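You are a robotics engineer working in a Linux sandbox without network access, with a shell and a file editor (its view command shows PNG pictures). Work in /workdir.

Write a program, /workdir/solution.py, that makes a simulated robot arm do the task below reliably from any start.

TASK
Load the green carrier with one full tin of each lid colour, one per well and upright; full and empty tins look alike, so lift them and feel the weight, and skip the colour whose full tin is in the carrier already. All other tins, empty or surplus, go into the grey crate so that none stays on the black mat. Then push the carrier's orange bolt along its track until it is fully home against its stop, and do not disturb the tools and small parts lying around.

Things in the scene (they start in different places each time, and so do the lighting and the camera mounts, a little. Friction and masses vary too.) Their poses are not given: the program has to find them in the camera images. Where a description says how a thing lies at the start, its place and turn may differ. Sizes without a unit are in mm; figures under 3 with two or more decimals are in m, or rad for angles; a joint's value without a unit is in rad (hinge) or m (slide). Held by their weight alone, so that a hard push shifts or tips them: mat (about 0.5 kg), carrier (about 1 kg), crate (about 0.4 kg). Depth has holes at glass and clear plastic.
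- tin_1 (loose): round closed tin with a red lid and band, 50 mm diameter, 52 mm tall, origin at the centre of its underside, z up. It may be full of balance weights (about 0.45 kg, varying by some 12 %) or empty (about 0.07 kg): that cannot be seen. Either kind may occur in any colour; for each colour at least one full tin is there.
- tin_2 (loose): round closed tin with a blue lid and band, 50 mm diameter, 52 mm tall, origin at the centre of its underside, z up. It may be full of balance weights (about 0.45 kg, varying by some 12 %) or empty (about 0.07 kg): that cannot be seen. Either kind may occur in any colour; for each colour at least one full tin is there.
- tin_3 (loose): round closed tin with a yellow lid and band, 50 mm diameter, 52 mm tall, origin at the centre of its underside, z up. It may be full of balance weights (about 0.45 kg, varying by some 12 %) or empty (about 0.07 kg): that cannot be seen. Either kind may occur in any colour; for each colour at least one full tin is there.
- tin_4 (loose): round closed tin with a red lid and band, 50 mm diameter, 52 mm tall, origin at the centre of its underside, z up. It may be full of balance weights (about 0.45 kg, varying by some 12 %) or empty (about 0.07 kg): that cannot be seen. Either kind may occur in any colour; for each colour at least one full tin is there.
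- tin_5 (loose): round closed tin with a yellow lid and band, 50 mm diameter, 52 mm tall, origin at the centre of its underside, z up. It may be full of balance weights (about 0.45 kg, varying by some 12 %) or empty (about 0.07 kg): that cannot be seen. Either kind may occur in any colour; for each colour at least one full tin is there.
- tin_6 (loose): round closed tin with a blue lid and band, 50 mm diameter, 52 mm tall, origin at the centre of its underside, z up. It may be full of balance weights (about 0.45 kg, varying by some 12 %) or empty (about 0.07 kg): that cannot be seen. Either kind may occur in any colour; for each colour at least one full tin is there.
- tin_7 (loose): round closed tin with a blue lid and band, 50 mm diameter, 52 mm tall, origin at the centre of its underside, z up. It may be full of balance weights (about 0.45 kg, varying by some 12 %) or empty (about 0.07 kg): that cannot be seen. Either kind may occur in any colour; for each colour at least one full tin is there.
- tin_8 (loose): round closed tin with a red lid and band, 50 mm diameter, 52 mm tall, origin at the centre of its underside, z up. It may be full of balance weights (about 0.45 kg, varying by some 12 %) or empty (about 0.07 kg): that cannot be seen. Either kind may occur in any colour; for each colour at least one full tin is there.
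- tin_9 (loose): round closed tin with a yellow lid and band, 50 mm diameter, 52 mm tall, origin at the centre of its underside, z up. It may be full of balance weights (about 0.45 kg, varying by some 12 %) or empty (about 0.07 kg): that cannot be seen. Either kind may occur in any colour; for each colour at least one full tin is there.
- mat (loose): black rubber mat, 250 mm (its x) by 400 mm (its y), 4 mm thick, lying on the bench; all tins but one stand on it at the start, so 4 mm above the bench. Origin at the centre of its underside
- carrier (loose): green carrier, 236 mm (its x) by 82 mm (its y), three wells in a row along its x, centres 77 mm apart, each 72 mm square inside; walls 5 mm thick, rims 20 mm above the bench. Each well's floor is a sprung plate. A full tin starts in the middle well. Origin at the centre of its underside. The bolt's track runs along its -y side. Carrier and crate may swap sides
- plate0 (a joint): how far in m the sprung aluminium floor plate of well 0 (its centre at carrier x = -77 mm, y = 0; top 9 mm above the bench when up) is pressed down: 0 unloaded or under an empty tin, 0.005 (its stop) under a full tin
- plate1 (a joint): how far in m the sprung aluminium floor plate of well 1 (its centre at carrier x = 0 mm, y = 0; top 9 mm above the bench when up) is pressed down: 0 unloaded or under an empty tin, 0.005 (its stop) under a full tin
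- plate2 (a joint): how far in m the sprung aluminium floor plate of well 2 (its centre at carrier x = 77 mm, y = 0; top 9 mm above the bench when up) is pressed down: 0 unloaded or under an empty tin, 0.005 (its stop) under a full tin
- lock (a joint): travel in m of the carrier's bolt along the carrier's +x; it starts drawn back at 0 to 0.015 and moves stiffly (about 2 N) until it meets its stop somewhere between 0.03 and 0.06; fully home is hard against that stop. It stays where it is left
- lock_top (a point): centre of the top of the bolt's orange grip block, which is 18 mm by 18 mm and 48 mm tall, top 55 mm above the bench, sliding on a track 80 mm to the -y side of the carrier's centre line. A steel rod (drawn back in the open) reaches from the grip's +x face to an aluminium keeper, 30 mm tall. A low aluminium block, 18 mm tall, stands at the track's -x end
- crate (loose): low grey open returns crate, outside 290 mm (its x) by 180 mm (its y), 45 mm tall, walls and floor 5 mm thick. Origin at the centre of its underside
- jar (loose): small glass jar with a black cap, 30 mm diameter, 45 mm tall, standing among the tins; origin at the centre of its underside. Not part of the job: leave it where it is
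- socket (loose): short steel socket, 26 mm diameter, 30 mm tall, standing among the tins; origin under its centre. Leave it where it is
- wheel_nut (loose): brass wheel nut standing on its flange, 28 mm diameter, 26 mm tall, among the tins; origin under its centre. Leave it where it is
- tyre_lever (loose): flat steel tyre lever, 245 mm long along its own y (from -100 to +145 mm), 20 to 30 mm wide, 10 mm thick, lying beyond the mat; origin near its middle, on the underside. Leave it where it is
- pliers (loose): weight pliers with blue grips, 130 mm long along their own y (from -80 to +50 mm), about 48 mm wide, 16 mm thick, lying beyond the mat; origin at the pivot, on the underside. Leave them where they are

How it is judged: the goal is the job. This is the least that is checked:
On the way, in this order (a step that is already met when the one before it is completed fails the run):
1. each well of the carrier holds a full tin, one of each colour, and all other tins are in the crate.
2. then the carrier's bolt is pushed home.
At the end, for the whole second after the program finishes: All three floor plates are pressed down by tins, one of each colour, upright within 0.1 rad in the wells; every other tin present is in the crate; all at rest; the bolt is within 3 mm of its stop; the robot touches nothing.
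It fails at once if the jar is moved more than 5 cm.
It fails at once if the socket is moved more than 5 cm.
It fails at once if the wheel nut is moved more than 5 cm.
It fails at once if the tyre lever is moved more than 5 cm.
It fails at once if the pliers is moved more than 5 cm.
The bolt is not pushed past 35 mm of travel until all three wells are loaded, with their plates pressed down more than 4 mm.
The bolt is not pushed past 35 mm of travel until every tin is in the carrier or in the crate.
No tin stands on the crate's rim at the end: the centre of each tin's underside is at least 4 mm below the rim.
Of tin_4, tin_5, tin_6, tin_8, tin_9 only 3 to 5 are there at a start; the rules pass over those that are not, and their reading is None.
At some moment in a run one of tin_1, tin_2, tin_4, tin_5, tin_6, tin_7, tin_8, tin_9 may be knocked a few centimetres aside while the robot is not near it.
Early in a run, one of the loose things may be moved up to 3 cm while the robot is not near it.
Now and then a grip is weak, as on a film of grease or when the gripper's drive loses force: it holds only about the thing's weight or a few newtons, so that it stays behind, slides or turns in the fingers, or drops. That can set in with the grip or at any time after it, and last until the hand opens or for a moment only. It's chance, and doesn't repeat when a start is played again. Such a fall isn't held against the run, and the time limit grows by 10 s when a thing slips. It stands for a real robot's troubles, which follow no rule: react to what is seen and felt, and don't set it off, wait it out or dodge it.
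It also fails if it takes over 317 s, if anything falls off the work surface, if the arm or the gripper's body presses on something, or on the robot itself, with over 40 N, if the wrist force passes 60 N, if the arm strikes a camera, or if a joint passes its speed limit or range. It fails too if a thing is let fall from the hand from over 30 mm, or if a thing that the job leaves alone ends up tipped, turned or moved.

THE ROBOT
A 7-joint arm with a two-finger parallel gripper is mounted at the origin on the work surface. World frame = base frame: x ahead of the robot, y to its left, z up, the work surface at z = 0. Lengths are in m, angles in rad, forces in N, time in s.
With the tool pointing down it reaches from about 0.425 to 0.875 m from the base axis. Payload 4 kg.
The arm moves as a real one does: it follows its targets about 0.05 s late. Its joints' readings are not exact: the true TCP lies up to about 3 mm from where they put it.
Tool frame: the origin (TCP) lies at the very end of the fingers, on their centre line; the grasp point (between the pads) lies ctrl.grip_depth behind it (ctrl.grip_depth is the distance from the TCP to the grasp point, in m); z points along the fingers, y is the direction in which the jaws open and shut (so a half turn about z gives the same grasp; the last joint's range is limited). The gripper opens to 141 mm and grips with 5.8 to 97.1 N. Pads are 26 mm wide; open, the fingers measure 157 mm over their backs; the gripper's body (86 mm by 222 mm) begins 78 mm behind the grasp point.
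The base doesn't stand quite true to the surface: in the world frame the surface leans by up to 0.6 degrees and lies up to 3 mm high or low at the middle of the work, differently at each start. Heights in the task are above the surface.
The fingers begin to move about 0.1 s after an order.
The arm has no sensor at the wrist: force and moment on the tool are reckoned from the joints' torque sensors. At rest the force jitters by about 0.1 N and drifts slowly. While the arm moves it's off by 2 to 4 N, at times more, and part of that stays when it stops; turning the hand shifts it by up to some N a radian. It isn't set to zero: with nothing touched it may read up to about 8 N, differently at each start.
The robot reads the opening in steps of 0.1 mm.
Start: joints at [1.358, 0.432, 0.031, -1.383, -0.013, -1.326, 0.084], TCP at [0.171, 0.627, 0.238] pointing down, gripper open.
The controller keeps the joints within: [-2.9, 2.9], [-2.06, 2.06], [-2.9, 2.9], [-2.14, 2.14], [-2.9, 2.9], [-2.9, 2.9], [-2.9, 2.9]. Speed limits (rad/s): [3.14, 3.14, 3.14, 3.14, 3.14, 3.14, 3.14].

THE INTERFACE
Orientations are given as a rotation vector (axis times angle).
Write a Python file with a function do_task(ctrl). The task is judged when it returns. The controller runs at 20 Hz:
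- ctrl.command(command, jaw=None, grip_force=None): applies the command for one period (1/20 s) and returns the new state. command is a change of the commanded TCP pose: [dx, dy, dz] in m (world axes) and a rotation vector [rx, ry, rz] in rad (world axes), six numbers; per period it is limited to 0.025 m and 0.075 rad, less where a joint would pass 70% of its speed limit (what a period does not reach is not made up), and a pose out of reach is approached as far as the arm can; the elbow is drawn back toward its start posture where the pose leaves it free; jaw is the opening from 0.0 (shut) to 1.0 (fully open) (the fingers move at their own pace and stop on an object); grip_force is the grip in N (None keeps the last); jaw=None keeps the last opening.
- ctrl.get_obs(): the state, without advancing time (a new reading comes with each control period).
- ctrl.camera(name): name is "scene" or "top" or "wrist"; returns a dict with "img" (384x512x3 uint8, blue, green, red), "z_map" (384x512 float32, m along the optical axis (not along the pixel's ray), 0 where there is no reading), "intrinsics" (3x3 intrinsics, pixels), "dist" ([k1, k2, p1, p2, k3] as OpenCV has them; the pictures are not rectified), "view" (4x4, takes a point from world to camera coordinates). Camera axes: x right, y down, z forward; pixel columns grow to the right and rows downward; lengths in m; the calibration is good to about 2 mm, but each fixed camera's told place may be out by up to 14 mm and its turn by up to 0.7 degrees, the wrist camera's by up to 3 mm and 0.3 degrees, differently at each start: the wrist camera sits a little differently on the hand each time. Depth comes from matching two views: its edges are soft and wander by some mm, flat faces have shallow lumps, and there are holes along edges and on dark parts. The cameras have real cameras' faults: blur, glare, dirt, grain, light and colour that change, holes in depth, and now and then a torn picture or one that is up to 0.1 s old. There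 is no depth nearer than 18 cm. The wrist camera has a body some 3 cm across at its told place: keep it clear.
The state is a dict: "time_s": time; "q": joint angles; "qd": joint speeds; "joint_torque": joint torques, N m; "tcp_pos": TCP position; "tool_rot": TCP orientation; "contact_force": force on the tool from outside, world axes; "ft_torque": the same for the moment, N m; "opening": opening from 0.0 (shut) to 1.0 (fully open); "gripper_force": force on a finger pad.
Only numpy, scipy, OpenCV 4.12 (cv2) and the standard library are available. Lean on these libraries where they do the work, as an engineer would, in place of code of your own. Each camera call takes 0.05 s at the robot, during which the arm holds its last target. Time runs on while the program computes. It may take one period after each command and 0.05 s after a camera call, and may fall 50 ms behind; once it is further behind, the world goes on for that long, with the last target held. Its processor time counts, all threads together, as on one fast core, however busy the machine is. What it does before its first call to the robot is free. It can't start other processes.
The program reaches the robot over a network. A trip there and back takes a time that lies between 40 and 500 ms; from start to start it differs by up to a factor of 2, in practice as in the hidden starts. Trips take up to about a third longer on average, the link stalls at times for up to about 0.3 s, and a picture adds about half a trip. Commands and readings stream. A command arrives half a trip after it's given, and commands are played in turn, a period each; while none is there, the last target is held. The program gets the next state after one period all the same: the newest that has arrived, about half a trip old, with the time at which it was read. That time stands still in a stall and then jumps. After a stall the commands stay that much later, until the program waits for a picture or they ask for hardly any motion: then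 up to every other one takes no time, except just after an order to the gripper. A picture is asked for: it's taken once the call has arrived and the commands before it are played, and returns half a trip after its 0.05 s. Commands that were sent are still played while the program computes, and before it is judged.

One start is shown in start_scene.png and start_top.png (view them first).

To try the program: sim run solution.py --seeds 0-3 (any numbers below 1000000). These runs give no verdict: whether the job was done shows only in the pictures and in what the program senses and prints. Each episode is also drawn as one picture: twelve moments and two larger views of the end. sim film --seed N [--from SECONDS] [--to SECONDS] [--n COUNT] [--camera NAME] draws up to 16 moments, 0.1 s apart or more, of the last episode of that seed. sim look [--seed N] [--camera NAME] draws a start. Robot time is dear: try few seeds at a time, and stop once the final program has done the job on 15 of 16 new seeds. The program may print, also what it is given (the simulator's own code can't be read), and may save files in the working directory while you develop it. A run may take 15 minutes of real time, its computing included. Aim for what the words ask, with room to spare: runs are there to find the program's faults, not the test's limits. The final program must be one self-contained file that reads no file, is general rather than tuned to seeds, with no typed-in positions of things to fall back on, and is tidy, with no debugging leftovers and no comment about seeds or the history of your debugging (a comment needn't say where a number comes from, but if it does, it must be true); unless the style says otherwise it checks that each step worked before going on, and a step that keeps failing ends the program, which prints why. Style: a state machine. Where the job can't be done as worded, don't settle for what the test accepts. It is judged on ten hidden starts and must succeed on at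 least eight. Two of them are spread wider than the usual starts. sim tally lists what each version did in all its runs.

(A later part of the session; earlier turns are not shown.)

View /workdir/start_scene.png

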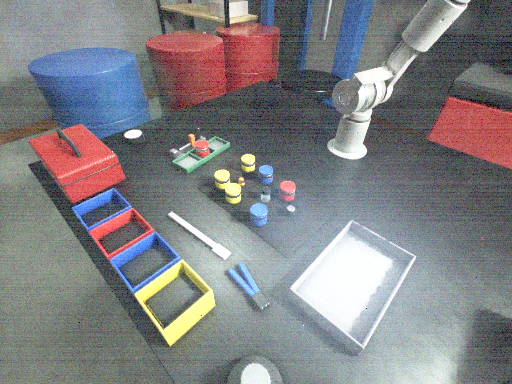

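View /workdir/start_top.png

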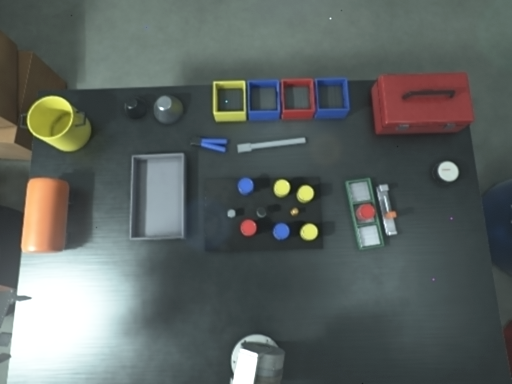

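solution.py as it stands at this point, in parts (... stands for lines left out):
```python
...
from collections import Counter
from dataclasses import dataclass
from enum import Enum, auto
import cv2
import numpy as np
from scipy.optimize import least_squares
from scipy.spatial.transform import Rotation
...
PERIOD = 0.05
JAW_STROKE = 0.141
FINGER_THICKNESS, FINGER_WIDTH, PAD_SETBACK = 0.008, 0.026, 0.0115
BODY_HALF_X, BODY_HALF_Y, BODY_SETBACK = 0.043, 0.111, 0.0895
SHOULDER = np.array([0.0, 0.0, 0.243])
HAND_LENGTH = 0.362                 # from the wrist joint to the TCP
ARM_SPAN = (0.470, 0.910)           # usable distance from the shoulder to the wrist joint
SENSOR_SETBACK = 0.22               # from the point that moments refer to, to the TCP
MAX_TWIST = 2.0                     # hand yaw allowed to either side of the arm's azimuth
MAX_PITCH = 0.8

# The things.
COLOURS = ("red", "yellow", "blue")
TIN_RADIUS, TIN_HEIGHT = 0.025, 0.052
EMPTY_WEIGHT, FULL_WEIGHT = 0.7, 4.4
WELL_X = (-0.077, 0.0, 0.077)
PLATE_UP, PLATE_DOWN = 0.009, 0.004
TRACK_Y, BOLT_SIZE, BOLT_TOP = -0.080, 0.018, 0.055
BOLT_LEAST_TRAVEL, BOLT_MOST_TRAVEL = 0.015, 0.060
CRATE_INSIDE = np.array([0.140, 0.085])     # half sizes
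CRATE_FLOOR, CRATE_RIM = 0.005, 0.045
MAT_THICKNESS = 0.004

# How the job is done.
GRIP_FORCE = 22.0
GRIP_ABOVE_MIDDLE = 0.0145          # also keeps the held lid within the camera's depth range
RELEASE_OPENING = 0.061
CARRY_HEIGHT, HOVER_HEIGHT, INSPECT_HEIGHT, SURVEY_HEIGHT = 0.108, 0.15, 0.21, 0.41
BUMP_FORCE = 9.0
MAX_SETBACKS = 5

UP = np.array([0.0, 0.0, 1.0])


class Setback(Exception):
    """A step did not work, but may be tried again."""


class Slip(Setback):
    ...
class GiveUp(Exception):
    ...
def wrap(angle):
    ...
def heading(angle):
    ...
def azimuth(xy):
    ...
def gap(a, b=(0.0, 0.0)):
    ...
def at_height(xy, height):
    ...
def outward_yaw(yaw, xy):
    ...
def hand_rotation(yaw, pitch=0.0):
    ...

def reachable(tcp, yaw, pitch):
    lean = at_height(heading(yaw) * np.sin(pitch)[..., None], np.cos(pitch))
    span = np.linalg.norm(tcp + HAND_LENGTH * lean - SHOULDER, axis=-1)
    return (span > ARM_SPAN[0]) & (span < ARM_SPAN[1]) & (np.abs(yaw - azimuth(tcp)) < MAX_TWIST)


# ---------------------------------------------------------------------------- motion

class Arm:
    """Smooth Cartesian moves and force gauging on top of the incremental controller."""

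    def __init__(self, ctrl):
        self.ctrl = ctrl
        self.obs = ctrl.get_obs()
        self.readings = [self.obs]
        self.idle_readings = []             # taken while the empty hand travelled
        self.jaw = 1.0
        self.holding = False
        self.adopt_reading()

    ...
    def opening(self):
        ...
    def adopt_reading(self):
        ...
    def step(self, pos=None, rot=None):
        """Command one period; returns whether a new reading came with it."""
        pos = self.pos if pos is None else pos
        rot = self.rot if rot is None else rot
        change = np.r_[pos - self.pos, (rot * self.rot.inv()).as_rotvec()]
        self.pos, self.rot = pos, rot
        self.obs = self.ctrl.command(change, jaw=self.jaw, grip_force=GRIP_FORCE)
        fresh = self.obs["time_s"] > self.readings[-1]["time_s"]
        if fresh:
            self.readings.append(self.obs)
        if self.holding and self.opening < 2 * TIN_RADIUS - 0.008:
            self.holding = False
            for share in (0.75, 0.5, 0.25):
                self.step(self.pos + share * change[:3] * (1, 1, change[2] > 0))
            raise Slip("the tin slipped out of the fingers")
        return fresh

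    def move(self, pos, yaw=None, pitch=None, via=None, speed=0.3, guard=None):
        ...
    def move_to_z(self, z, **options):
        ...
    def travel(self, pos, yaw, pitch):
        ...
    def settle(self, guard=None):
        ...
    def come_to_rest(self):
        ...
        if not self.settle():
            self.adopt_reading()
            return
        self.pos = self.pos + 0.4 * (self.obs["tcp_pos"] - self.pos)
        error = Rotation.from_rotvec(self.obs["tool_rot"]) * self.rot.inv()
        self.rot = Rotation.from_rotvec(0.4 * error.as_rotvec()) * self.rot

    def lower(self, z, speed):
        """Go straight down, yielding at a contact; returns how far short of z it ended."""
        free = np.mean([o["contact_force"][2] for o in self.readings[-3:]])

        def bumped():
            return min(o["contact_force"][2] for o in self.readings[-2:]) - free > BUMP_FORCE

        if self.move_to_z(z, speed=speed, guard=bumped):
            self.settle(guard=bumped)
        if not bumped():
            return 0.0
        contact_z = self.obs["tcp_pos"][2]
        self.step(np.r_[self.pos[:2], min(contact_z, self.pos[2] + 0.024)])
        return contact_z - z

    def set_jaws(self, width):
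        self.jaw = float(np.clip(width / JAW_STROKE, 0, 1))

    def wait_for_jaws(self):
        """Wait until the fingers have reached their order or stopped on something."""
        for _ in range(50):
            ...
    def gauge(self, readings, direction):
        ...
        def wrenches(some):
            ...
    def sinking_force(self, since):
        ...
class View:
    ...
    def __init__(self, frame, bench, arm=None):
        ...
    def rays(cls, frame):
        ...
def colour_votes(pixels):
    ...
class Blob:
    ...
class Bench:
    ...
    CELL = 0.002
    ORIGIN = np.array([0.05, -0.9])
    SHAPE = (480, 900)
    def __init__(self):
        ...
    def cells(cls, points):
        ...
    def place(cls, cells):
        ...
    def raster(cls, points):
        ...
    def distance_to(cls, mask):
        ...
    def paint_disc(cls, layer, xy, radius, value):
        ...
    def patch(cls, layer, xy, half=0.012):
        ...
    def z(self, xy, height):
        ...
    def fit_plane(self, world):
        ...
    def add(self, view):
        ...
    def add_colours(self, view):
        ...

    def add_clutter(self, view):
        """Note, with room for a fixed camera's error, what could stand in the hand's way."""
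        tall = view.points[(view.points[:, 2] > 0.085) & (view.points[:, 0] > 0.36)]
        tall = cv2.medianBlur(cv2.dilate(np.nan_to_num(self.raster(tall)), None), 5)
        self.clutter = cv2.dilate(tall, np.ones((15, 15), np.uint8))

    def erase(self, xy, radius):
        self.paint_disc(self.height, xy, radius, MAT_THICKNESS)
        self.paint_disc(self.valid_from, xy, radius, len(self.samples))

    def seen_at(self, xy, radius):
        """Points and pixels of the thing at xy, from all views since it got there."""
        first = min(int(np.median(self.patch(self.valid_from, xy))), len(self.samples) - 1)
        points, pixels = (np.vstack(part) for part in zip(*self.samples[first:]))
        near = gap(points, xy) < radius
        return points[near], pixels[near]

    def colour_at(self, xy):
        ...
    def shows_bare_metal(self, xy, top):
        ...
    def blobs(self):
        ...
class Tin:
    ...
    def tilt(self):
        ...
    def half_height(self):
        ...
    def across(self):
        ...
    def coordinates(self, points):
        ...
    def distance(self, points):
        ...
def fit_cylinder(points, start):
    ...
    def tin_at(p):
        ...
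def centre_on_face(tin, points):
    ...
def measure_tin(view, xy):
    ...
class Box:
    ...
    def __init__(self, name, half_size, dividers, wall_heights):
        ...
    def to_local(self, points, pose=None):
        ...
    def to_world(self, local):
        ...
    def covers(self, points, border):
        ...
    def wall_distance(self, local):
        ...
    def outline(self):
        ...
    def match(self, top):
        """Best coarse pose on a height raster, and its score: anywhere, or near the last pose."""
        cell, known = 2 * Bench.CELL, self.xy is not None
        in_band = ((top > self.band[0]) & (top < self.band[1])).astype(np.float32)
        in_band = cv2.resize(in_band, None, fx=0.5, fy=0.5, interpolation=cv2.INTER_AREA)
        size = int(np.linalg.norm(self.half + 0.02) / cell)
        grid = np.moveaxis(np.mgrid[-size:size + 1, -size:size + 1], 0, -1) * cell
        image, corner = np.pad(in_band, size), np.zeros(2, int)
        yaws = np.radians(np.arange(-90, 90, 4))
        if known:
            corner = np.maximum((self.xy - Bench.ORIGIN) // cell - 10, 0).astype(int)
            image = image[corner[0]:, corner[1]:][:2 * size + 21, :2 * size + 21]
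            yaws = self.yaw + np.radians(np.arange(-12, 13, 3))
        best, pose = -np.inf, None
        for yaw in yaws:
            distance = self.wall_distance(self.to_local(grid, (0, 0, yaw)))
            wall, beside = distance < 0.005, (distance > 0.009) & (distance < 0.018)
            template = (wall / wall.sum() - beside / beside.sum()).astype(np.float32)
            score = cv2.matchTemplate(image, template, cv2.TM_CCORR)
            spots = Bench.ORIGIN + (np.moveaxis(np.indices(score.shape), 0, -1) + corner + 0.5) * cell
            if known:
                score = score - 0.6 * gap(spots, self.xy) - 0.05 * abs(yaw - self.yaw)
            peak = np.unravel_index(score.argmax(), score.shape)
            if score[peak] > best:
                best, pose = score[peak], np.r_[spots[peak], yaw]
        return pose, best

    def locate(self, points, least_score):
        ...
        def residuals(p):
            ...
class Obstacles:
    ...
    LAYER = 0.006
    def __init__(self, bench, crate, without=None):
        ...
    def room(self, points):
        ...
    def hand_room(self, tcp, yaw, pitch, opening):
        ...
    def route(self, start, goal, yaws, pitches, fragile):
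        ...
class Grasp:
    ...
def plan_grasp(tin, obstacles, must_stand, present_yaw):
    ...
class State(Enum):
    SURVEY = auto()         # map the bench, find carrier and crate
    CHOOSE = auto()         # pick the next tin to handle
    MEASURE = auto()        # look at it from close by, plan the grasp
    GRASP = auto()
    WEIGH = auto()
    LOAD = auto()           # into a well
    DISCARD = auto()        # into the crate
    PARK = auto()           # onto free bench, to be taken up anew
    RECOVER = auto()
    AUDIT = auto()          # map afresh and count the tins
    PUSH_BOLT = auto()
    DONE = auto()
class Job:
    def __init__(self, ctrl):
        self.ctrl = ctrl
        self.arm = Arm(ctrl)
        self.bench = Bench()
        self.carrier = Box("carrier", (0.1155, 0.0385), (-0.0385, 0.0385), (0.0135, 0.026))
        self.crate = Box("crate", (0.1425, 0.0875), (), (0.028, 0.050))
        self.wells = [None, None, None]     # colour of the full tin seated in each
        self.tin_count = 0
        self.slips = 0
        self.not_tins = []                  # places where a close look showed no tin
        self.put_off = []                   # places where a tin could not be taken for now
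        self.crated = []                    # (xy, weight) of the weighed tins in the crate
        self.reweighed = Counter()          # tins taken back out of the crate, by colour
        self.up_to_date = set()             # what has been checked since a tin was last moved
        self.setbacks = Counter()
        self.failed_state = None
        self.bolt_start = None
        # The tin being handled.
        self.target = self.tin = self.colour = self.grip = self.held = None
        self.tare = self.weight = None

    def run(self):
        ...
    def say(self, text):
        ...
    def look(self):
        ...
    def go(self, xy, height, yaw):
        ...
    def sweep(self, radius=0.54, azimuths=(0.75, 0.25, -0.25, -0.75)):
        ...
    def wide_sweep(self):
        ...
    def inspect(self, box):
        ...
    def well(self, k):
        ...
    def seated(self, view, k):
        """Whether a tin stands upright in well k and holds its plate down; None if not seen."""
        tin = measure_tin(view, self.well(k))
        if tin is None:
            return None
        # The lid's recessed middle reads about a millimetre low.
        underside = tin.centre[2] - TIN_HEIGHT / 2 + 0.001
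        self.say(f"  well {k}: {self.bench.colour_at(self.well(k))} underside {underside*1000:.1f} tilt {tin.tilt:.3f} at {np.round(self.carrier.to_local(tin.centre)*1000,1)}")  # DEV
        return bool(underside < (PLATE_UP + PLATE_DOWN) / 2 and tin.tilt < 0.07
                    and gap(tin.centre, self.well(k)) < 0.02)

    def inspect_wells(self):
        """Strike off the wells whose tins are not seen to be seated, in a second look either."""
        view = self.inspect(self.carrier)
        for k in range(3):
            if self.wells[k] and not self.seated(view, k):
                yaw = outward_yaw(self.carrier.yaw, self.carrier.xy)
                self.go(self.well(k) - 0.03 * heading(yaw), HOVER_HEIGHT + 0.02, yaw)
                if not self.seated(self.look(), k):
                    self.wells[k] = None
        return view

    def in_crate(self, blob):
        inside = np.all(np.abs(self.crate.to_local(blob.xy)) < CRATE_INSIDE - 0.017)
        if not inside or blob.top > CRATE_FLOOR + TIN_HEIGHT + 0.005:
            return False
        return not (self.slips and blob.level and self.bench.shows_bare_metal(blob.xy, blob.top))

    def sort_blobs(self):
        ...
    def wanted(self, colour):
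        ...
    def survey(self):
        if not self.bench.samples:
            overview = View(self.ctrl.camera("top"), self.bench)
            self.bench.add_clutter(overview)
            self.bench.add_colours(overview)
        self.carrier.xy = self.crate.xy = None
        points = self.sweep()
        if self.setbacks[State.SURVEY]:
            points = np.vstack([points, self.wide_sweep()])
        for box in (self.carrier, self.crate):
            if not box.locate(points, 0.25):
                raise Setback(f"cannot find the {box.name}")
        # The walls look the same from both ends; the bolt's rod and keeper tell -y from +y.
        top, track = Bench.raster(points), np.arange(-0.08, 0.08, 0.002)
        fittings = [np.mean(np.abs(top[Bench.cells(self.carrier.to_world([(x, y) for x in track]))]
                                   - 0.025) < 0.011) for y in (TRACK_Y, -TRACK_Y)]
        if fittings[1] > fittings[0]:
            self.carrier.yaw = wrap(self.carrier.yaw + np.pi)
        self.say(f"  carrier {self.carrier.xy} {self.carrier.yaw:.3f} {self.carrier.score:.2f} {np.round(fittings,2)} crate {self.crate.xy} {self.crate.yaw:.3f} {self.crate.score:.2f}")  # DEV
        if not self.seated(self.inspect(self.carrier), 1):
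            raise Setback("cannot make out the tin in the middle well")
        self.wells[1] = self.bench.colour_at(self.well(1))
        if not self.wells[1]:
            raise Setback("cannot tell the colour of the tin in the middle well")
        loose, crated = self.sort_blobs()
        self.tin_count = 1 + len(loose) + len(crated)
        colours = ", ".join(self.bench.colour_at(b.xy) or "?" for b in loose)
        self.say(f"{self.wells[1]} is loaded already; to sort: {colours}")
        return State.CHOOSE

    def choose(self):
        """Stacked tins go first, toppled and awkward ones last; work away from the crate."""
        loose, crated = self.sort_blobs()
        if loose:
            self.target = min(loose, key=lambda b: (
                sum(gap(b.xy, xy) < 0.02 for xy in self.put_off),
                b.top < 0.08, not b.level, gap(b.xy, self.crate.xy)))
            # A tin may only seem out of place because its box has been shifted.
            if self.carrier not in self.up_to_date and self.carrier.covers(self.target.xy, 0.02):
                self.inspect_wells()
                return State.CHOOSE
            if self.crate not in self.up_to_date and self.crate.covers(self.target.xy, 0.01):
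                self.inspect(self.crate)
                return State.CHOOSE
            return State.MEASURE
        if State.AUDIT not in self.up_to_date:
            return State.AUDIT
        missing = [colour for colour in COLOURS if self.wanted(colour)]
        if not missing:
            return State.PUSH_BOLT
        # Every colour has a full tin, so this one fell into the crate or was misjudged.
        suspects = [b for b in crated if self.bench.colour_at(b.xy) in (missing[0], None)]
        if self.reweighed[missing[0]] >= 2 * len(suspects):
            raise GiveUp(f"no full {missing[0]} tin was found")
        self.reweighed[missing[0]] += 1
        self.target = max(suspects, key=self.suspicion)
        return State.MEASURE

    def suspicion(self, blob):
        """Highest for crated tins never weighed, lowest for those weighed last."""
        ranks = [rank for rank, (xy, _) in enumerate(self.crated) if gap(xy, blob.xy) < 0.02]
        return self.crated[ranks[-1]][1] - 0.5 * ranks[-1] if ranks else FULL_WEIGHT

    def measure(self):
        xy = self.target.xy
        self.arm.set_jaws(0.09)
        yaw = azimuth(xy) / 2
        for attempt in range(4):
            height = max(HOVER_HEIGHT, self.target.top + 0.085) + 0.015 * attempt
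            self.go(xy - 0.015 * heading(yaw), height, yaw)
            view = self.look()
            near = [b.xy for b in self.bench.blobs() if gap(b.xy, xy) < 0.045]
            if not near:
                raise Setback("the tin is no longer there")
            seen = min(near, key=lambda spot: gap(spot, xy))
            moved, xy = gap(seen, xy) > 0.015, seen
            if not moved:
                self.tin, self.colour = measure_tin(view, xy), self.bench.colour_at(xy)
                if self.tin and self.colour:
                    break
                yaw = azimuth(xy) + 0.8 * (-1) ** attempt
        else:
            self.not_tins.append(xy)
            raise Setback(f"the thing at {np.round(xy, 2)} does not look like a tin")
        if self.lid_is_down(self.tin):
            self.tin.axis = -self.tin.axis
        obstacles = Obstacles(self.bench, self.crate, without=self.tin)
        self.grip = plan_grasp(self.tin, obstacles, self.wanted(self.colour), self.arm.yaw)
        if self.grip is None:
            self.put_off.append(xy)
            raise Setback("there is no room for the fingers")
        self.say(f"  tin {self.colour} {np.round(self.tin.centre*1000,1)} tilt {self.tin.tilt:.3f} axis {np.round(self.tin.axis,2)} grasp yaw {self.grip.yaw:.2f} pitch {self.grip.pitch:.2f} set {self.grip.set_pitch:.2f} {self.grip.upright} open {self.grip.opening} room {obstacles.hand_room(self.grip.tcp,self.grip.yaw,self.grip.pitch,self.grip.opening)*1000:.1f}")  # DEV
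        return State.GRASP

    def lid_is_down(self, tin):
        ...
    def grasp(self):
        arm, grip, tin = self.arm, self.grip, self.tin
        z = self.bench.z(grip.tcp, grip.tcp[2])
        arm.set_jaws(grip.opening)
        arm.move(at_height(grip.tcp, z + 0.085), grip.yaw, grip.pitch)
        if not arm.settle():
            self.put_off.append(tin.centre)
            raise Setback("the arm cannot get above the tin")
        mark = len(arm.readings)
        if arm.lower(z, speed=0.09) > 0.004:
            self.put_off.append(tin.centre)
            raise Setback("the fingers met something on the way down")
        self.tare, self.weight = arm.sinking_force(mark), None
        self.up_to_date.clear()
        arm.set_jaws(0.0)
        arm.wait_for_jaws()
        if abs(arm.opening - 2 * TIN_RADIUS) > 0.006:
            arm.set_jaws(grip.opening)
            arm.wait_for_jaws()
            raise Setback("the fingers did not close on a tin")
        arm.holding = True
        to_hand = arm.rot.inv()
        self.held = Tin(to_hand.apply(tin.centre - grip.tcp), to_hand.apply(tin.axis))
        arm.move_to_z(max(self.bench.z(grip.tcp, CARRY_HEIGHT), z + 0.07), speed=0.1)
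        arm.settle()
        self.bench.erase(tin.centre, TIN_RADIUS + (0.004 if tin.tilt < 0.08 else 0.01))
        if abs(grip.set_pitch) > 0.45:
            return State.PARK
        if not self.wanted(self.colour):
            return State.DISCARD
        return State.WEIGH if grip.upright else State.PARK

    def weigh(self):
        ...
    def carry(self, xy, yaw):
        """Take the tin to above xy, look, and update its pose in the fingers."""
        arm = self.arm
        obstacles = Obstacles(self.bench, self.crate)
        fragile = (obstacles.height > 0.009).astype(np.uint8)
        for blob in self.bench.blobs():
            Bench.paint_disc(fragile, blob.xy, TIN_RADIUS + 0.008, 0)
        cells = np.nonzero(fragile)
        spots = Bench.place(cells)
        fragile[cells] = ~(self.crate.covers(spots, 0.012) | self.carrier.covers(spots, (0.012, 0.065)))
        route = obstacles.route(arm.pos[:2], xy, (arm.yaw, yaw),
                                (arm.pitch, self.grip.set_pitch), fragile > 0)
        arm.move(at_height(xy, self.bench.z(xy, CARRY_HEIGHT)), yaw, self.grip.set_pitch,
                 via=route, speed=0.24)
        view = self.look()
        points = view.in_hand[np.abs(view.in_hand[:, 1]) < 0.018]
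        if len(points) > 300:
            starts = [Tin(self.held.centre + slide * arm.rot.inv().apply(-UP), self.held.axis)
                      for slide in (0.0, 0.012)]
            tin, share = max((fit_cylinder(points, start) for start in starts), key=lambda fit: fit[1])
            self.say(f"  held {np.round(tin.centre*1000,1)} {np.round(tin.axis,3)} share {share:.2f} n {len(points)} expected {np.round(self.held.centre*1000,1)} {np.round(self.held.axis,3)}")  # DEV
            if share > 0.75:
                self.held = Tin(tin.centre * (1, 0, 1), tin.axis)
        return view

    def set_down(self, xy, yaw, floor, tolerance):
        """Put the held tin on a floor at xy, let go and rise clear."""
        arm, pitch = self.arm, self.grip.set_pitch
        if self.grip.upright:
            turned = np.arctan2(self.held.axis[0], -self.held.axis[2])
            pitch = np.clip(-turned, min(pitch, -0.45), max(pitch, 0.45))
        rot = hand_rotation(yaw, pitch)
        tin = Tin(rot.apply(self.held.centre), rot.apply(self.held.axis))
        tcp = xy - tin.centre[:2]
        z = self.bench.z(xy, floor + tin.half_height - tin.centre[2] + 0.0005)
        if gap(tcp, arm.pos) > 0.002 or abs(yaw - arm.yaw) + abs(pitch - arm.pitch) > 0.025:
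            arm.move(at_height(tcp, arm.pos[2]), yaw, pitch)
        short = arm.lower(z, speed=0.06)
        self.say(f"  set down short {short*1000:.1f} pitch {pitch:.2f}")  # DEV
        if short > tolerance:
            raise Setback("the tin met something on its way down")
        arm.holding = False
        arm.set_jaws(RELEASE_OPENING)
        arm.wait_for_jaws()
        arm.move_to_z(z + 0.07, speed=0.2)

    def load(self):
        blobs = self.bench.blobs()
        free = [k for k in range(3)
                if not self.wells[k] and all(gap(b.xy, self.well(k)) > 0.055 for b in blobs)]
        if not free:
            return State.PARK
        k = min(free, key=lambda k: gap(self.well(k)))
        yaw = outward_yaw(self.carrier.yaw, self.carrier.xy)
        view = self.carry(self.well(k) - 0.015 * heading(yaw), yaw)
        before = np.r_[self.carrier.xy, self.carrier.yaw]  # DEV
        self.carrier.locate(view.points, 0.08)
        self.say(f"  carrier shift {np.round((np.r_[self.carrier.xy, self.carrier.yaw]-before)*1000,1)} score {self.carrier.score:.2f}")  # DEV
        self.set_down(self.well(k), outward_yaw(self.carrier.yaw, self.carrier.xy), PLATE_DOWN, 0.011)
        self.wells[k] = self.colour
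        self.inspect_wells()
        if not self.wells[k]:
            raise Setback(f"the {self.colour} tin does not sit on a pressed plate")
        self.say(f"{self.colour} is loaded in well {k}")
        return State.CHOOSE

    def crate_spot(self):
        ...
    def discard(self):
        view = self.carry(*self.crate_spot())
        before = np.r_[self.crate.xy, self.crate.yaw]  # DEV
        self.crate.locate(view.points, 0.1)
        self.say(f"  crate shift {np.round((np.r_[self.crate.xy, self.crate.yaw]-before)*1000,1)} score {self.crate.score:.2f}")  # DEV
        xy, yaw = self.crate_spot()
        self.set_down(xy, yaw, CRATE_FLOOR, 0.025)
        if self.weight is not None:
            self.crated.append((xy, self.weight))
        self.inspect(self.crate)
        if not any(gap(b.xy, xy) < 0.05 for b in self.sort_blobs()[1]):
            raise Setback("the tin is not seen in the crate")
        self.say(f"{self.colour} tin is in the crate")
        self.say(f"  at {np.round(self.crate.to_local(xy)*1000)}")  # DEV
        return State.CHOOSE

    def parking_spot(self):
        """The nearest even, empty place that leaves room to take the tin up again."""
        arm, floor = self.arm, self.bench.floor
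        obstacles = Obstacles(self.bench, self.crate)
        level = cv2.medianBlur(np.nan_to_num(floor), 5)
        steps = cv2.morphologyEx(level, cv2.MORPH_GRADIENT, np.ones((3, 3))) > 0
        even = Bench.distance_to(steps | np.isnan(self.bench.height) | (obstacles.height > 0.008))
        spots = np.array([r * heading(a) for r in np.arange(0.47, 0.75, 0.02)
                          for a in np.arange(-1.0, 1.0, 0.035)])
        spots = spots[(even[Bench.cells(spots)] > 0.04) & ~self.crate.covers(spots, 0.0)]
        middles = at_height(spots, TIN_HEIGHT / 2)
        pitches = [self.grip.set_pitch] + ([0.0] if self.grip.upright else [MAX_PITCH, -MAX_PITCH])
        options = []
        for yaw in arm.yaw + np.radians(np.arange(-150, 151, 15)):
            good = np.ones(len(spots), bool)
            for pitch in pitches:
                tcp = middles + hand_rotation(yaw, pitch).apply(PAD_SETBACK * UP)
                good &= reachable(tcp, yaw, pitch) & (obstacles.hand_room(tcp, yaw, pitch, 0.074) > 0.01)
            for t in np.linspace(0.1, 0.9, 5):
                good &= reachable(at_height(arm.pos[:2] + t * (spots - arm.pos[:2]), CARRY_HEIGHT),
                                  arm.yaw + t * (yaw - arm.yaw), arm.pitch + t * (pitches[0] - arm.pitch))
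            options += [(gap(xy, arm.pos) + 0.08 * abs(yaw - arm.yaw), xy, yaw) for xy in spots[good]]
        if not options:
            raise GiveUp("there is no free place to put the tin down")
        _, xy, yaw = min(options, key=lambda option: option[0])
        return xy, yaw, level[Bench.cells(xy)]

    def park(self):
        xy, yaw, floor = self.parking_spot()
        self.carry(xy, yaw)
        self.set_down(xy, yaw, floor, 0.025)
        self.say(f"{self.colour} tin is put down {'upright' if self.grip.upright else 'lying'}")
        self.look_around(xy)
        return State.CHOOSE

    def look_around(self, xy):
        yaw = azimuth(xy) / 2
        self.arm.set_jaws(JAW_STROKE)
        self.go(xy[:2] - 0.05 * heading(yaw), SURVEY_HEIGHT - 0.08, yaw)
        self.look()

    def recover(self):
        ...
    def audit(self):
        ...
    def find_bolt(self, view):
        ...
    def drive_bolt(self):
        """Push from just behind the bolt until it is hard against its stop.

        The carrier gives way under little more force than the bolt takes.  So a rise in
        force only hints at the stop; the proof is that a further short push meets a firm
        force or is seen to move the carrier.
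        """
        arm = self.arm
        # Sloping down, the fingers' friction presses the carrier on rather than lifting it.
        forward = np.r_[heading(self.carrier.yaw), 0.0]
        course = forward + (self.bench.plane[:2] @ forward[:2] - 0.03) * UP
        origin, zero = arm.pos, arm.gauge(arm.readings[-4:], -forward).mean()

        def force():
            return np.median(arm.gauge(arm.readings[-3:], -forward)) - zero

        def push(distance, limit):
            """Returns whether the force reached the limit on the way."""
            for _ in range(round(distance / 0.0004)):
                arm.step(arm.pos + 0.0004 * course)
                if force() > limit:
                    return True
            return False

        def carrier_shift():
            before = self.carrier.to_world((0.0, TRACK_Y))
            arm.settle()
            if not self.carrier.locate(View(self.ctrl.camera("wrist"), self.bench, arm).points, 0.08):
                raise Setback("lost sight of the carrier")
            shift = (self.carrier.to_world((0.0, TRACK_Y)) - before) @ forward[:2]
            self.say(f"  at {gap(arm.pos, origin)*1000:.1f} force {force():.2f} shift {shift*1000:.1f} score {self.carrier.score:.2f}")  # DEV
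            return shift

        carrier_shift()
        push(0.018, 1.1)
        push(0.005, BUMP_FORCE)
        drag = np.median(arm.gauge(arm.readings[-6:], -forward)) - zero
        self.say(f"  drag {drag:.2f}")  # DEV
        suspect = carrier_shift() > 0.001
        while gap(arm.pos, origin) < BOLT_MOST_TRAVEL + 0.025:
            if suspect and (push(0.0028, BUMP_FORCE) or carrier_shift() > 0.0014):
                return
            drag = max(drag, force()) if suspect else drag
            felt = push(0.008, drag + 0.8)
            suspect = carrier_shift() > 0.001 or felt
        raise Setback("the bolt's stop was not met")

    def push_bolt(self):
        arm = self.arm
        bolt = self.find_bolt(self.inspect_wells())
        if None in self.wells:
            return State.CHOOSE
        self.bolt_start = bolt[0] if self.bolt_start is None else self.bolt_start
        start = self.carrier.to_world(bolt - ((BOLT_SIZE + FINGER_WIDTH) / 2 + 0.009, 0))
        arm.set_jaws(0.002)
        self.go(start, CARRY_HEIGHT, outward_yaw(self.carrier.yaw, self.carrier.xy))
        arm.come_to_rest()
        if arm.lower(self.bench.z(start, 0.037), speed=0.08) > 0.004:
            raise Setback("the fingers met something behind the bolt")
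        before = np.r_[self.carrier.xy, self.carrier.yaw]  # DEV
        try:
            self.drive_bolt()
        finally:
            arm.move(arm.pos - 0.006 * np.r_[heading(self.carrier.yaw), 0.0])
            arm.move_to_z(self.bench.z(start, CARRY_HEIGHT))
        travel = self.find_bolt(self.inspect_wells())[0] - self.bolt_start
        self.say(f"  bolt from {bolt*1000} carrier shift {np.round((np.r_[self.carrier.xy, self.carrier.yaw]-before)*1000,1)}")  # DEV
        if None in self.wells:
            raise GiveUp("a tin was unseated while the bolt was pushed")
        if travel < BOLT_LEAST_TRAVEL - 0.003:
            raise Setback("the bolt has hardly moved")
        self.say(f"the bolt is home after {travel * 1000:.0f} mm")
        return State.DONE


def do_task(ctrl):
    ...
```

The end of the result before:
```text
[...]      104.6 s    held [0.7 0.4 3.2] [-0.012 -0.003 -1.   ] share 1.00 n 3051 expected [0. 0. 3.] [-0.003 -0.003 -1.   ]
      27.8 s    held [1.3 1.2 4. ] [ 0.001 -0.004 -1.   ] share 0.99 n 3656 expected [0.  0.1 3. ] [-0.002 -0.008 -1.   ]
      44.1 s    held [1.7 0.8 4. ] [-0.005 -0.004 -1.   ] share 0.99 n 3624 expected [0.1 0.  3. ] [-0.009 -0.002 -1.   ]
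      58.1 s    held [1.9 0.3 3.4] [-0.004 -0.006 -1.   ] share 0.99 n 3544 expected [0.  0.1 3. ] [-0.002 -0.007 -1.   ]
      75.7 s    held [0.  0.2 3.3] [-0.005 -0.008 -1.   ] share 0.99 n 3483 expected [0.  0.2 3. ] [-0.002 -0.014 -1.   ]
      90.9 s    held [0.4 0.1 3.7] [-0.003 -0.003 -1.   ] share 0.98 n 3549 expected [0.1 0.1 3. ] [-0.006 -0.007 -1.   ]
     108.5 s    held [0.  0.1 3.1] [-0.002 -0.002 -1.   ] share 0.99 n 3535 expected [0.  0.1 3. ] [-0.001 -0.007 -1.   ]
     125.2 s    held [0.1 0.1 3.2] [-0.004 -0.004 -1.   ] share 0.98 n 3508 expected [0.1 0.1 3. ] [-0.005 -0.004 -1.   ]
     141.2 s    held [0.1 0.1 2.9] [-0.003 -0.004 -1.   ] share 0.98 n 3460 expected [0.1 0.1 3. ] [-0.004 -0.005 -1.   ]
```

```bash
cd /workdir; sim film --seed 1 --from 46.9 --to 48.4 --n 12 --camera wrist
```

View /workdir/pics/part_6_1.png

```text
picture: /workdir/pics/part_6_1.png
```

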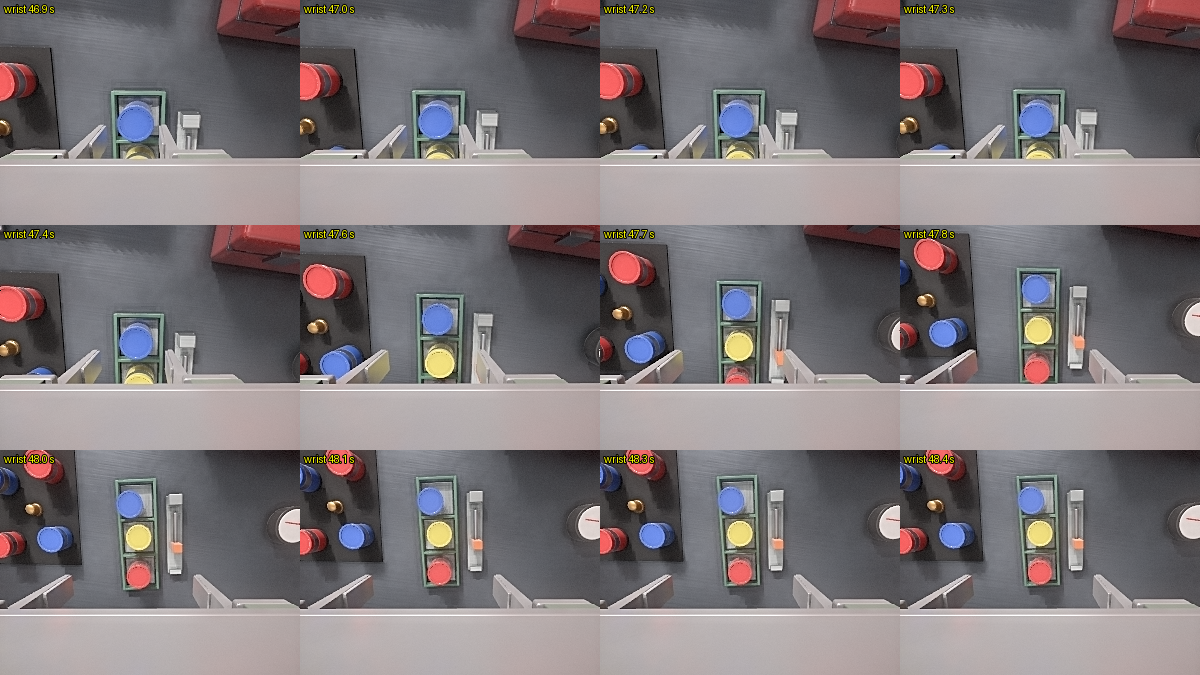

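```bash
cd /workdir; cp solution.py work.py; python3 - <<'E'
s=open('work.py').read()
def rep(a,b):
    global s
    assert s.count(a)==1,(s.count(a),a)
    s=s.replace(a,b)
def between(a,b,new):
    global s
    i=s.index(a); j=s.index(b,i); s=s[:i]+new+s[j:]
rep('''GRIP_FORCE = 22.0
''','''GRIP_FORCE = 22.0
SET_DOWN_GRIP_FORCE = 14.0          # lets a tin that lands early slide rather than jam
''')
rep("PLATE_UP, PLATE_DOWN = 0.009, 0.004","PLATE_UP, PLATE_DOWN, CARRIER_RIM = 0.009, 0.004, 0.020")
rep("MAX_SETBACKS = 5\n","MAX_SETBACKS = 5\nMAX_PARKINGS = 8\n")
rep('''        self.jaw = 1.0
''','''        self.jaw, self.grip_force = 1.0, GRIP_FORCE
''')
rep("grip_force=GRIP_FORCE)","grip_force=self.grip_force)")
between("    def lower(self","    def set_jaws",'''    def lower(self, z, brink=None):
        """Go straight down, yielding at a contact; returns how far short of z it ended.

        Readings come late and the arm is stiff, so it pauses just below `brink`, the z at
        which a misplaced hand would strike, and goes on only if nothing is felt there.
        """
        free = np.mean([o["contact_force"][2] for o in self.readings[-3:]])

        def bumped():
            return min(o["contact_force"][2] for o in self.readings[-2:]) - free > BUMP_FORCE

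        for stop in [z] if brink is None else [brink - 0.003, z]:
            if self.move_to_z(stop, speed=0.08, guard=bumped):
                self.settle(guard=bumped)
            if bumped():
                contact_z = self.obs["tcp_pos"][2]
                self.step(np.r_[self.pos[:2], min(contact_z, self.pos[2] + 0.024)])
                return contact_z - z
        return 0.0

''')
rep('''        """Note, with room for a fixed camera's error, what could stand in the hand's way."""
''','''        """Note tall things ahead of the waiting arm, widened by a fixed camera's error."""
''')
between("    def erase(self","    def seen_at",'''    def erase(self, tin):
        """Take a lifted tin off the map, leaving whatever it stood on."""
        radius = TIN_RADIUS + (0.004 if tin.tilt < 0.08 else 0.01)
        underside = tin.centre[2] - tin.half_height
        self.paint_disc(self.height, tin.centre, radius, underside if underside > 0.04 else 0.0)
        self.paint_disc(self.valid_from, tin.centre, radius, len(self.samples))

''')
rep("        self.bench.erase(tin.centre, TIN_RADIUS + (0.004 if tin.tilt < 0.08 else 0.01))\n","        self.bench.erase(tin)\n")
rep('''                score = score - 0.6 * gap(spots, self.xy) - 0.05 * abs(yaw - self.yaw)
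''','''                # A partial view fits many poses: leave the last one only for a clear gain.
                shift = gap(spots, self.xy)
                score = score * (1 - 0.2 * np.minimum(shift / 0.016, 1) - shift)
''')
rep("        self.crated = []                    # (xy, weight) of the weighed tins in the crate\n","        self.found_empty = []               # places in the crate, in order of weighing\n")
rep("        self.slips = 0\n","        self.slips = self.parkings = 0\n")
between("    def inspect_wells","    def in_crate",'''    def confirm_seated(self, view, k):
        """As `seated`, but a doubt is settled by a second look from close by."""
        if self.seated(view, k):
            return True
        yaw = outward_yaw(self.carrier.yaw, self.carrier.xy)
        self.go(self.well(k) - 0.03 * heading(yaw), HOVER_HEIGHT + 0.02, yaw)
        return self.seated(self.look(), k)

    def inspect_wells(self):
        """Strike off the wells whose tins are not seated."""
        view = self.inspect(self.carrier)
        for k in range(3):
            if self.wells[k] and not self.confirm_seated(view, k):
                self.wells[k] = None
        return view

''')
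rep('''holds its plate down; None if not seen."""
        tin = measure_tin(view, self.well(k))
        if tin is None:
            return None
        # The lid's recessed middle reads about a millimetre low.
''','''holds its plate down."""
        tin = measure_tin(view, self.well(k))
        if tin is None:
            return False
        # Lids read about a millimetre low.
''')
rep("if not self.seated(self.inspect(self.carrier), 1):","if not self.confirm_seated(self.inspect(self.carrier), 1):")
between("        loose, crated = self.sort_blobs()\n        self.tin_count","        return State.CHOOSE",'''        colours = [self.bench.colour_at(b.xy) for b in self.sort_blobs()[0] if b.level]
        colours = [colour for colour in colours if colour]
        self.tin_count = 1 + len(colours)
        self.say(f"{self.wells[1]} is loaded already; to sort: {', '.join(colours)}")
''')
between("        self.target = max(suspects","    def measure(self)",'''        self.target = min(suspects, key=lambda b: max(
            [turn for turn, xy in enumerate(self.found_empty) if gap(xy, b.xy) < 0.02], default=-1))
        return State.MEASURE

''')
rep('''        if self.weight is not None:
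            self.crated.append((xy, self.weight))
''','''        if self.weight is not None:
            self.found_empty.append(xy)
''')
rep('''        if arm.lower(z, speed=0.09) > 0.004:
''','''        brink = self.bench.z(grip.tcp, tin.centre[2] + tin.half_height)
        if arm.lower(z, brink + FINGER_WIDTH / 2 * abs(np.sin(grip.pitch))) > 0.004:
''')
rep('''        arm.set_jaws(0.0)
''','''        arm.grip_force = GRIP_FORCE
        arm.set_jaws(0.0)
''')
rep("        if len(points) > 300:","        if len(points) > 1000:")
between("    def set_down(self","        arm.holding = False\n        arm.set_jaws(RELEASE",'''    def set_down(self, xy, yaw, floor, rim=None):
        """Put the held tin on a floor at xy, inside a rim if there is one; let go and rise."""
        arm, pitch = self.arm, self.grip.set_pitch
        if self.grip.upright:
            turned = np.arctan2(self.held.axis[0], -self.held.axis[2])
            pitch = np.clip(-turned, min(pitch, -0.45), max(pitch, 0.45))
        # Near the base a slight lean gains reach; the tin rocks upright when it is let go.
        pitch = reaching_pitch(at_height(xy, floor + 0.03), yaw, pitch + np.array([0, 0.04, 0.08, 0.12]))
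        rot = hand_rotation(yaw, pitch)
        tin = Tin(rot.apply(self.held.centre), rot.apply(self.held.axis))
        tcp = xy - tin.centre[:2]
        z = self.bench.z(xy, floor + tin.half_height - tin.centre[2] + 0.0005)
        if gap(tcp, arm.pos) > 0.002 or abs(yaw - arm.yaw) + abs(pitch - arm.pitch) > 0.025:
            arm.move(at_height(tcp, arm.pos[2]), yaw, pitch)
        arm.grip_force = SET_DOWN_GRIP_FORCE
        short = arm.lower(z, z + rim - floor if rim else None)
        self.say(f"  set down short {short*1000:.1f} pitch {pitch:.2f}")  # DEV
        if short > (min(rim - floor - 0.005, 0.02) if rim else 0.02):
            arm.grip_force = GRIP_FORCE
            raise Setback("the tin met something on its way down")
''')
rep("outward_yaw(self.carrier.yaw, self.carrier.xy), PLATE_DOWN, 0.011)","outward_yaw(self.carrier.yaw, self.carrier.xy),\n                      PLATE_DOWN, CARRIER_RIM)")
rep("self.set_down(xy, yaw, CRATE_FLOOR, 0.025)","self.set_down(xy, yaw, CRATE_FLOOR, CRATE_RIM)")
rep("self.set_down(xy, yaw, floor, 0.025)","self.set_down(xy, yaw, floor)")
rep('''

# ---------------------------------------------------------------------------- motion
''','''

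def reaching_pitch(tcp, yaw, pitches):
    """The first of the pitches at which the arm reaches the TCP; failing that, the first."""
    return pitches[np.argmax(reachable(tcp, yaw, pitches))]


# ---------------------------------------------------------------------------- motion
''')
between("        pitches = [self.grip.set_pitch] +","        if not options:",'''        set_pitch = self.grip.set_pitch
        options = []
        for yaw in arm.yaw + np.radians(np.arange(-150, 151, 15)):
            poses = [(middles - hand_rotation(yaw, set_pitch).apply(self.held.centre), set_pitch)]
            poses += [(middles + hand_rotation(yaw, pitch).apply(PAD_SETBACK * UP), pitch)
                      for pitch in ([0.0] if self.grip.upright else [MAX_PITCH, -MAX_PITCH])]
            room = np.min([obstacles.hand_room(tcp, yaw, pitch, 0.074) for tcp, pitch in poses], axis=0)
            poses = [(tcp, yaw, pitch) for tcp, pitch in poses]
            poses += [(at_height(arm.pos[:2] + t * (spots - arm.pos[:2]), CARRY_HEIGHT),
                       arm.yaw + t * (yaw - arm.yaw), arm.pitch + t * (set_pitch - arm.pitch))
                      for t in np.linspace(0.1, 0.9, 5)]
            good = (room > 0.015) & np.all([reachable(*pose) for pose in poses], axis=0)
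            cost = gap(spots, arm.pos) + 0.08 * abs(yaw - arm.yaw) - 10 * np.minimum(room, 0.04)
            options += [(cost[k], spots[k], yaw) for k in np.flatnonzero(good)]
''')
rep('''    def park(self):
''','''    def park(self):
        self.parkings += 1
        if self.parkings > MAX_PARKINGS:
            raise GiveUp("tins keep having to be put down and taken up again")
''')
rep('''        self.go(xy[:2] - 0.05 * heading(yaw), SURVEY_HEIGHT - 0.08, yaw)
''','''        station = np.clip(gap(xy) - 0.05, 0.36, 0.68) * heading(azimuth(xy))
        self.go(station, SURVEY_HEIGHT - 0.06, yaw)
''')
between('''        suspect = carrier_shift() > 0.001
        while''','''        raise Setback("the bolt's stop''','''        felt, shift = False, carrier_shift()
        while gap(arm.pos, origin) < BOLT_MOST_TRAVEL + 0.025:
            if shift > 0.003:
                return
            if felt or shift > 0.0012:
                if push(0.0028, BUMP_FORCE) or carrier_shift() > 0.0019:
                    return
                drag = force()
            felt, shift = push(0.008, drag + 0.8), carrier_shift()
            drag = drag if felt else min(drag, force() + 0.2)
''')
rep('''        arm.set_jaws(0.002)
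        self.go(start, CARRY_HEIGHT, outward_yaw(self.carrier.yaw, self.carrier.xy))
        arm.come_to_rest()
        if arm.lower(self.bench.z(start, 0.037), speed=0.08) > 0.004:
''','''        yaw = outward_yaw(self.carrier.yaw, self.carrier.xy)
        pitch = reaching_pitch(at_height(start, PUSH_HEIGHT), yaw, np.array([0, 0.1, 0.2, 0.3]))
        start -= (BOLT_TOP - PUSH_HEIGHT) * np.tan(pitch) * heading(self.carrier.yaw)
        arm.set_jaws(0.002)
        arm.travel(at_height(start, self.bench.z(start, CARRY_HEIGHT)), yaw, pitch)
        arm.come_to_rest()
        if arm.lower(self.bench.z(start, PUSH_HEIGHT), self.bench.z(start, BOLT_TOP)) > 0.004:
''')
rep("BUMP_FORCE = 9.0\n","PUSH_HEIGHT = 0.037\nBUMP_FORCE = 9.0\n")
open('work.py','w').write(s)
E
cat > dev.sh <<'E'
#!/bin/bash
cd /workdir; grep -v '# DEV$' work.py > solution.py; cat work.py $2 devtail.py > dev.py
for s in $1; do ( sim run dev.py --seeds $s > data/out$s.txt 2>&1; f=$(grep -o 'data/r[0-9]*.pkl' data/out$s.txt); [ -n "$f" ] && mv $f data/s$s.pkl ) & done; wait
for s in $1; do cat data/out$s.txt; done
E
cat > brief.sh <<'E'
grep -v -E -e ' held .*share (0.9|1.0)' -e 'set down short 0.0 pitch -?0.0' -e ' well [012]:.*underside [34]' -e '  at \[' -e 'tin is in the crate' -e 'tilt 0.0.*pitch 0.00 set 0.00 True open 0.074' -e 'shift \[ *-?[0-4]\.[0-9]* +-?[0-4]\..*score' -e SAVED -e '^1 run'
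E
rm data/s{1,2,4,11,3,5}.pkl; ./dev.sh "20 21 22 23" | sh brief.sh
```

```text
seed 20: ran (178.7 s, 1.6 s of it while the program computed)
  peaks (forces smoothed over 0.04 s; joint_speed as a share of its limit): {'wrist_N': 7.36, 'joint_speed': 0.34}
  printed:
       9.0 s    carrier [ 0.4644727 -0.3954649] 0.005 0.61 [0.55 0.  ] crate [0.5828031  0.32681726] 0.131 0.72
      11.0 s  red is loaded already; to sort: blue, red, yellow, blue, yellow, yellow, red, blue
      22.5 s  yellow tin weighs 5.0 N: full
      31.3 s  yellow is loaded in well 0
      34.4 s    tin yellow [426.6 122.9  28.4] tilt 0.009 axis [-0.01  0.    1.  ] grasp yaw 0.15 pitch 0.10 set 0.10 True open 0.074 room 36.0
      45.8 s    set down short 0.0 pitch 0.12
      58.0 s  blue tin weighs 4.5 N: full
      65.6 s  blue is loaded in well 2
      68.4 s    tin yellow [434.7  17.6  28.4] tilt 0.007 axis [-0.01  0.    1.  ] grasp yaw 0.04 pitch 0.10 set 0.10 True open 0.074 room 32.4
      79.5 s    set down short 0.0 pitch 0.11
     103.0 s    tin blue [ 424.3 -104.2   28.5] tilt 0.005 axis [-0.  0.  1.] grasp yaw -0.11 pitch 0.10 set 0.10 True open 0.074 room 22.0
     113.8 s    set down short 0.0 pitch 0.11
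     159.6 s  wells: ['yellow', 'red', 'blue']; 6 tins in the crate, 0 loose
     164.8 s    at 0.0 force 0.01 shift 1.4 score 0.41
     167.1 s    drag 1.66
     167.3 s    at 18.0 force 1.53 shift 0.3 score 0.39
     168.7 s    at 26.0 force 1.72 shift 0.2 score 0.39
     170.0 s    at 34.0 force 1.80 shift -0.8 score 0.45
     171.3 s    at 42.0 force 1.63 shift 0.4 score 0.44
     172.6 s    at 50.0 force 1.66 shift -0.4 score 0.38
     173.1 s    at 52.8 force 3.94 shift 0.4 score 0.38
     173.8 s    at 55.6 force 4.06 shift 4.1 score 0.39
     177.1 s    bolt from [-28.69877171 -79.39691448] carrier shift [ 2.8 -0.6 22.2]
     177.1 s  the bolt is home after 41 mm
     177.1 s  done
seed 20 drawn, picture: /workdir/pics/film_17_20.png
seed 21: ran (146.13 s, 1.34 s of it while the program computed)
  peaks (forces smoothed over 0.04 s; joint_speed as a share of its limit): {'wrist_N': 5.96, 'joint_speed': 0.3}
  printed:
      10.5 s    carrier [0.51216494 0.38747182] -0.118 0.67 [0.54 0.  ] crate [ 0.40799801 -0.41662703] -0.108 0.75
      15.9 s  yellow is loaded already; to sort: red, blue, yellow, yellow, blue, red
      25.9 s  blue tin weighs 1.1 N: empty
      35.4 s    tin yellow [430.8 -23.   28.8] tilt 0.003 axis [-0.  0.  1.] grasp yaw -0.05 pitch 0.10 set 0.10 True open 0.074 room 18.4
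      59.1 s  red tin weighs 3.9 N: full
      67.5 s  red is loaded in well 0
      76.9 s  blue tin weighs 5.3 N: full
      84.3 s  blue is loaded in well 2
      86.5 s    tin yellow [435.7  65.9  28.6] tilt 0.003 axis [ 0. -0.  1.] grasp yaw 0.02 pitch 0.10 set 0.10 True open 0.074 room 47.5
     128.9 s  wells: ['red', 'yellow', 'blue']; 4 tins in the crate, 0 loose
     134.5 s    at 0.0 force -0.07 shift -0.5 score 0.38
     136.3 s    drag 1.50
     136.6 s    at 13.6 force 1.37 shift 0.1 score 0.38
     137.9 s    at 21.6 force 1.13 shift -0.5 score 0.40
     139.2 s    at 29.6 force 1.09 shift 0.4 score 0.42
     140.5 s    at 37.6 force 1.19 shift -0.1 score 0.38
     141.3 s    at 42.8 force 2.49 shift 0.8 score 0.36
     142.0 s    at 45.6 force 2.19 shift 3.3 score 0.38
     144.5 s    bolt from [-22.4788094  -79.45114601] carrier shift [ 2.6  0.2 23.4]
     144.5 s  the bolt is home after 33 mm
     144.5 s  done
seed 21 drawn, picture: /workdir/pics/film_19_21.png
seed 22: ran (174.06 s, 1.51 s of it while the program computed)
  peaks (forces smoothed over 0.04 s; joint_speed as a share of its limit): {'wrist_N': 6.17, 'joint_speed': 0.3}
  printed:
      10.5 s    carrier [ 0.43116563 -0.2320247 ] 0.040 0.74 [0.5 0. ] crate [0.50266277 0.44292777] 0.097 0.77
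      12.5 s  yellow is loaded already; to sort: blue, yellow, red, blue, red, yellow, blue, red
      22.5 s  red tin weighs 4.7 N: full
      31.4 s  red is loaded in well 0
      60.1 s  blue tin weighs 0.6 N: empty
      92.1 s  blue tin weighs 4.6 N: full
     100.0 s  blue is loaded in well 2
     119.8 s    tin yellow [442.6 -37.4  28.6] tilt 0.010 axis [-0.01  0.    1.  ] grasp yaw -0.08 pitch 0.10 set 0.10 True open 0.074 room 62.3
     130.6 s    set down short 0.0 pitch 0.10
     157.2 s  wells: ['red', 'yellow', 'blue']; 6 tins in the crate, 0 loose
     162.1 s    at 0.0 force 0.02 shift 0.2 score 0.43
     164.3 s    drag 2.50
     164.5 s    at 16.8 force 2.51 shift -0.0 score 0.42
     165.8 s    at 24.8 force 1.74 shift -0.3 score 0.50
     166.6 s    at 28.4 force 2.70 shift 0.2 score 0.51
     167.2 s    at 31.2 force 1.88 shift 0.0 score 0.50
     168.6 s    at 39.2 force 2.25 shift -0.0 score 0.43
     169.3 s    at 44.0 force 4.62 shift 0.0 score 0.42
     170.0 s    at 46.8 force 4.53 shift 4.2 score 0.39
     172.4 s    bolt from [-20.6561167  -79.97984247] carrier shift [ 2.7  0.2 24.7]
     172.4 s  the bolt is home after 32 mm
     172.4 s  done
seed 22 drawn, picture: /workdir/pics/film_18_22.png
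seed 23: ran (196.06 s, 1.55 s of it while the program computed)
  peaks (forces smoothed over 0.04 s; joint_speed as a share of its limit): {'wrist_N': 18.14, 'joint_speed': 0.39}
  printed:
      10.9 s    carrier [0.48276467 0.35436664] -0.115 0.67 [0.55 0.  ] crate [ 0.48634275 -0.38715534] -0.080 0.75
      16.1 s  blue is loaded already; to sort: red, red, yellow, blue, yellow, blue, red, yellow
      26.2 s  yellow tin weighs 0.9 N: empty
      43.6 s  yellow tin weighs 4.5 N: full
      49.5 s    set down short 3.4 pitch 0.01
      51.7 s  yellow is loaded in well 0
      78.7 s  red tin weighs 4.5 N: full
      86.8 s  red is loaded in well 2
     149.4 s  wells: ['yellow', 'blue', 'red']; 5 tins in the crate, 1 loose
     153.5 s    tin red [ 382.7 -112.5   28.6] tilt 0.005 axis [0.   0.01 1.  ] grasp yaw -0.15 pitch 0.20 set 0.20 True open 0.074 room 97.5
     164.0 s    set down short 0.0 pitch 0.19
     177.7 s  wells: ['yellow', 'blue', 'red']; 6 tins in the crate, 0 loose
     183.4 s    at 0.0 force -0.04 shift 0.6 score 0.43
     185.6 s    drag 2.47
     185.8 s    at 16.8 force 2.58 shift 0.1 score 0.44
     187.1 s    at 24.8 force 2.20 shift -1.0 score 0.49
     188.5 s    at 32.8 force 1.95 shift 0.5 score 0.50
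     189.9 s    at 40.8 force 1.70 shift 0.2 score 0.44
     190.7 s    at 46.0 force 3.22 shift 0.0 score 0.41
     191.4 s    at 48.8 force 3.06 shift 4.0 score 0.41
     194.4 s    bolt from [-23.36348032 -79.23101686] carrier shift [ 2.5  0.7 24.4]
     194.4 s  the bolt is home after 34 mm
     194.4 s  done
seed 23 drawn, picture: /workdir/pics/film_16_23.png
```

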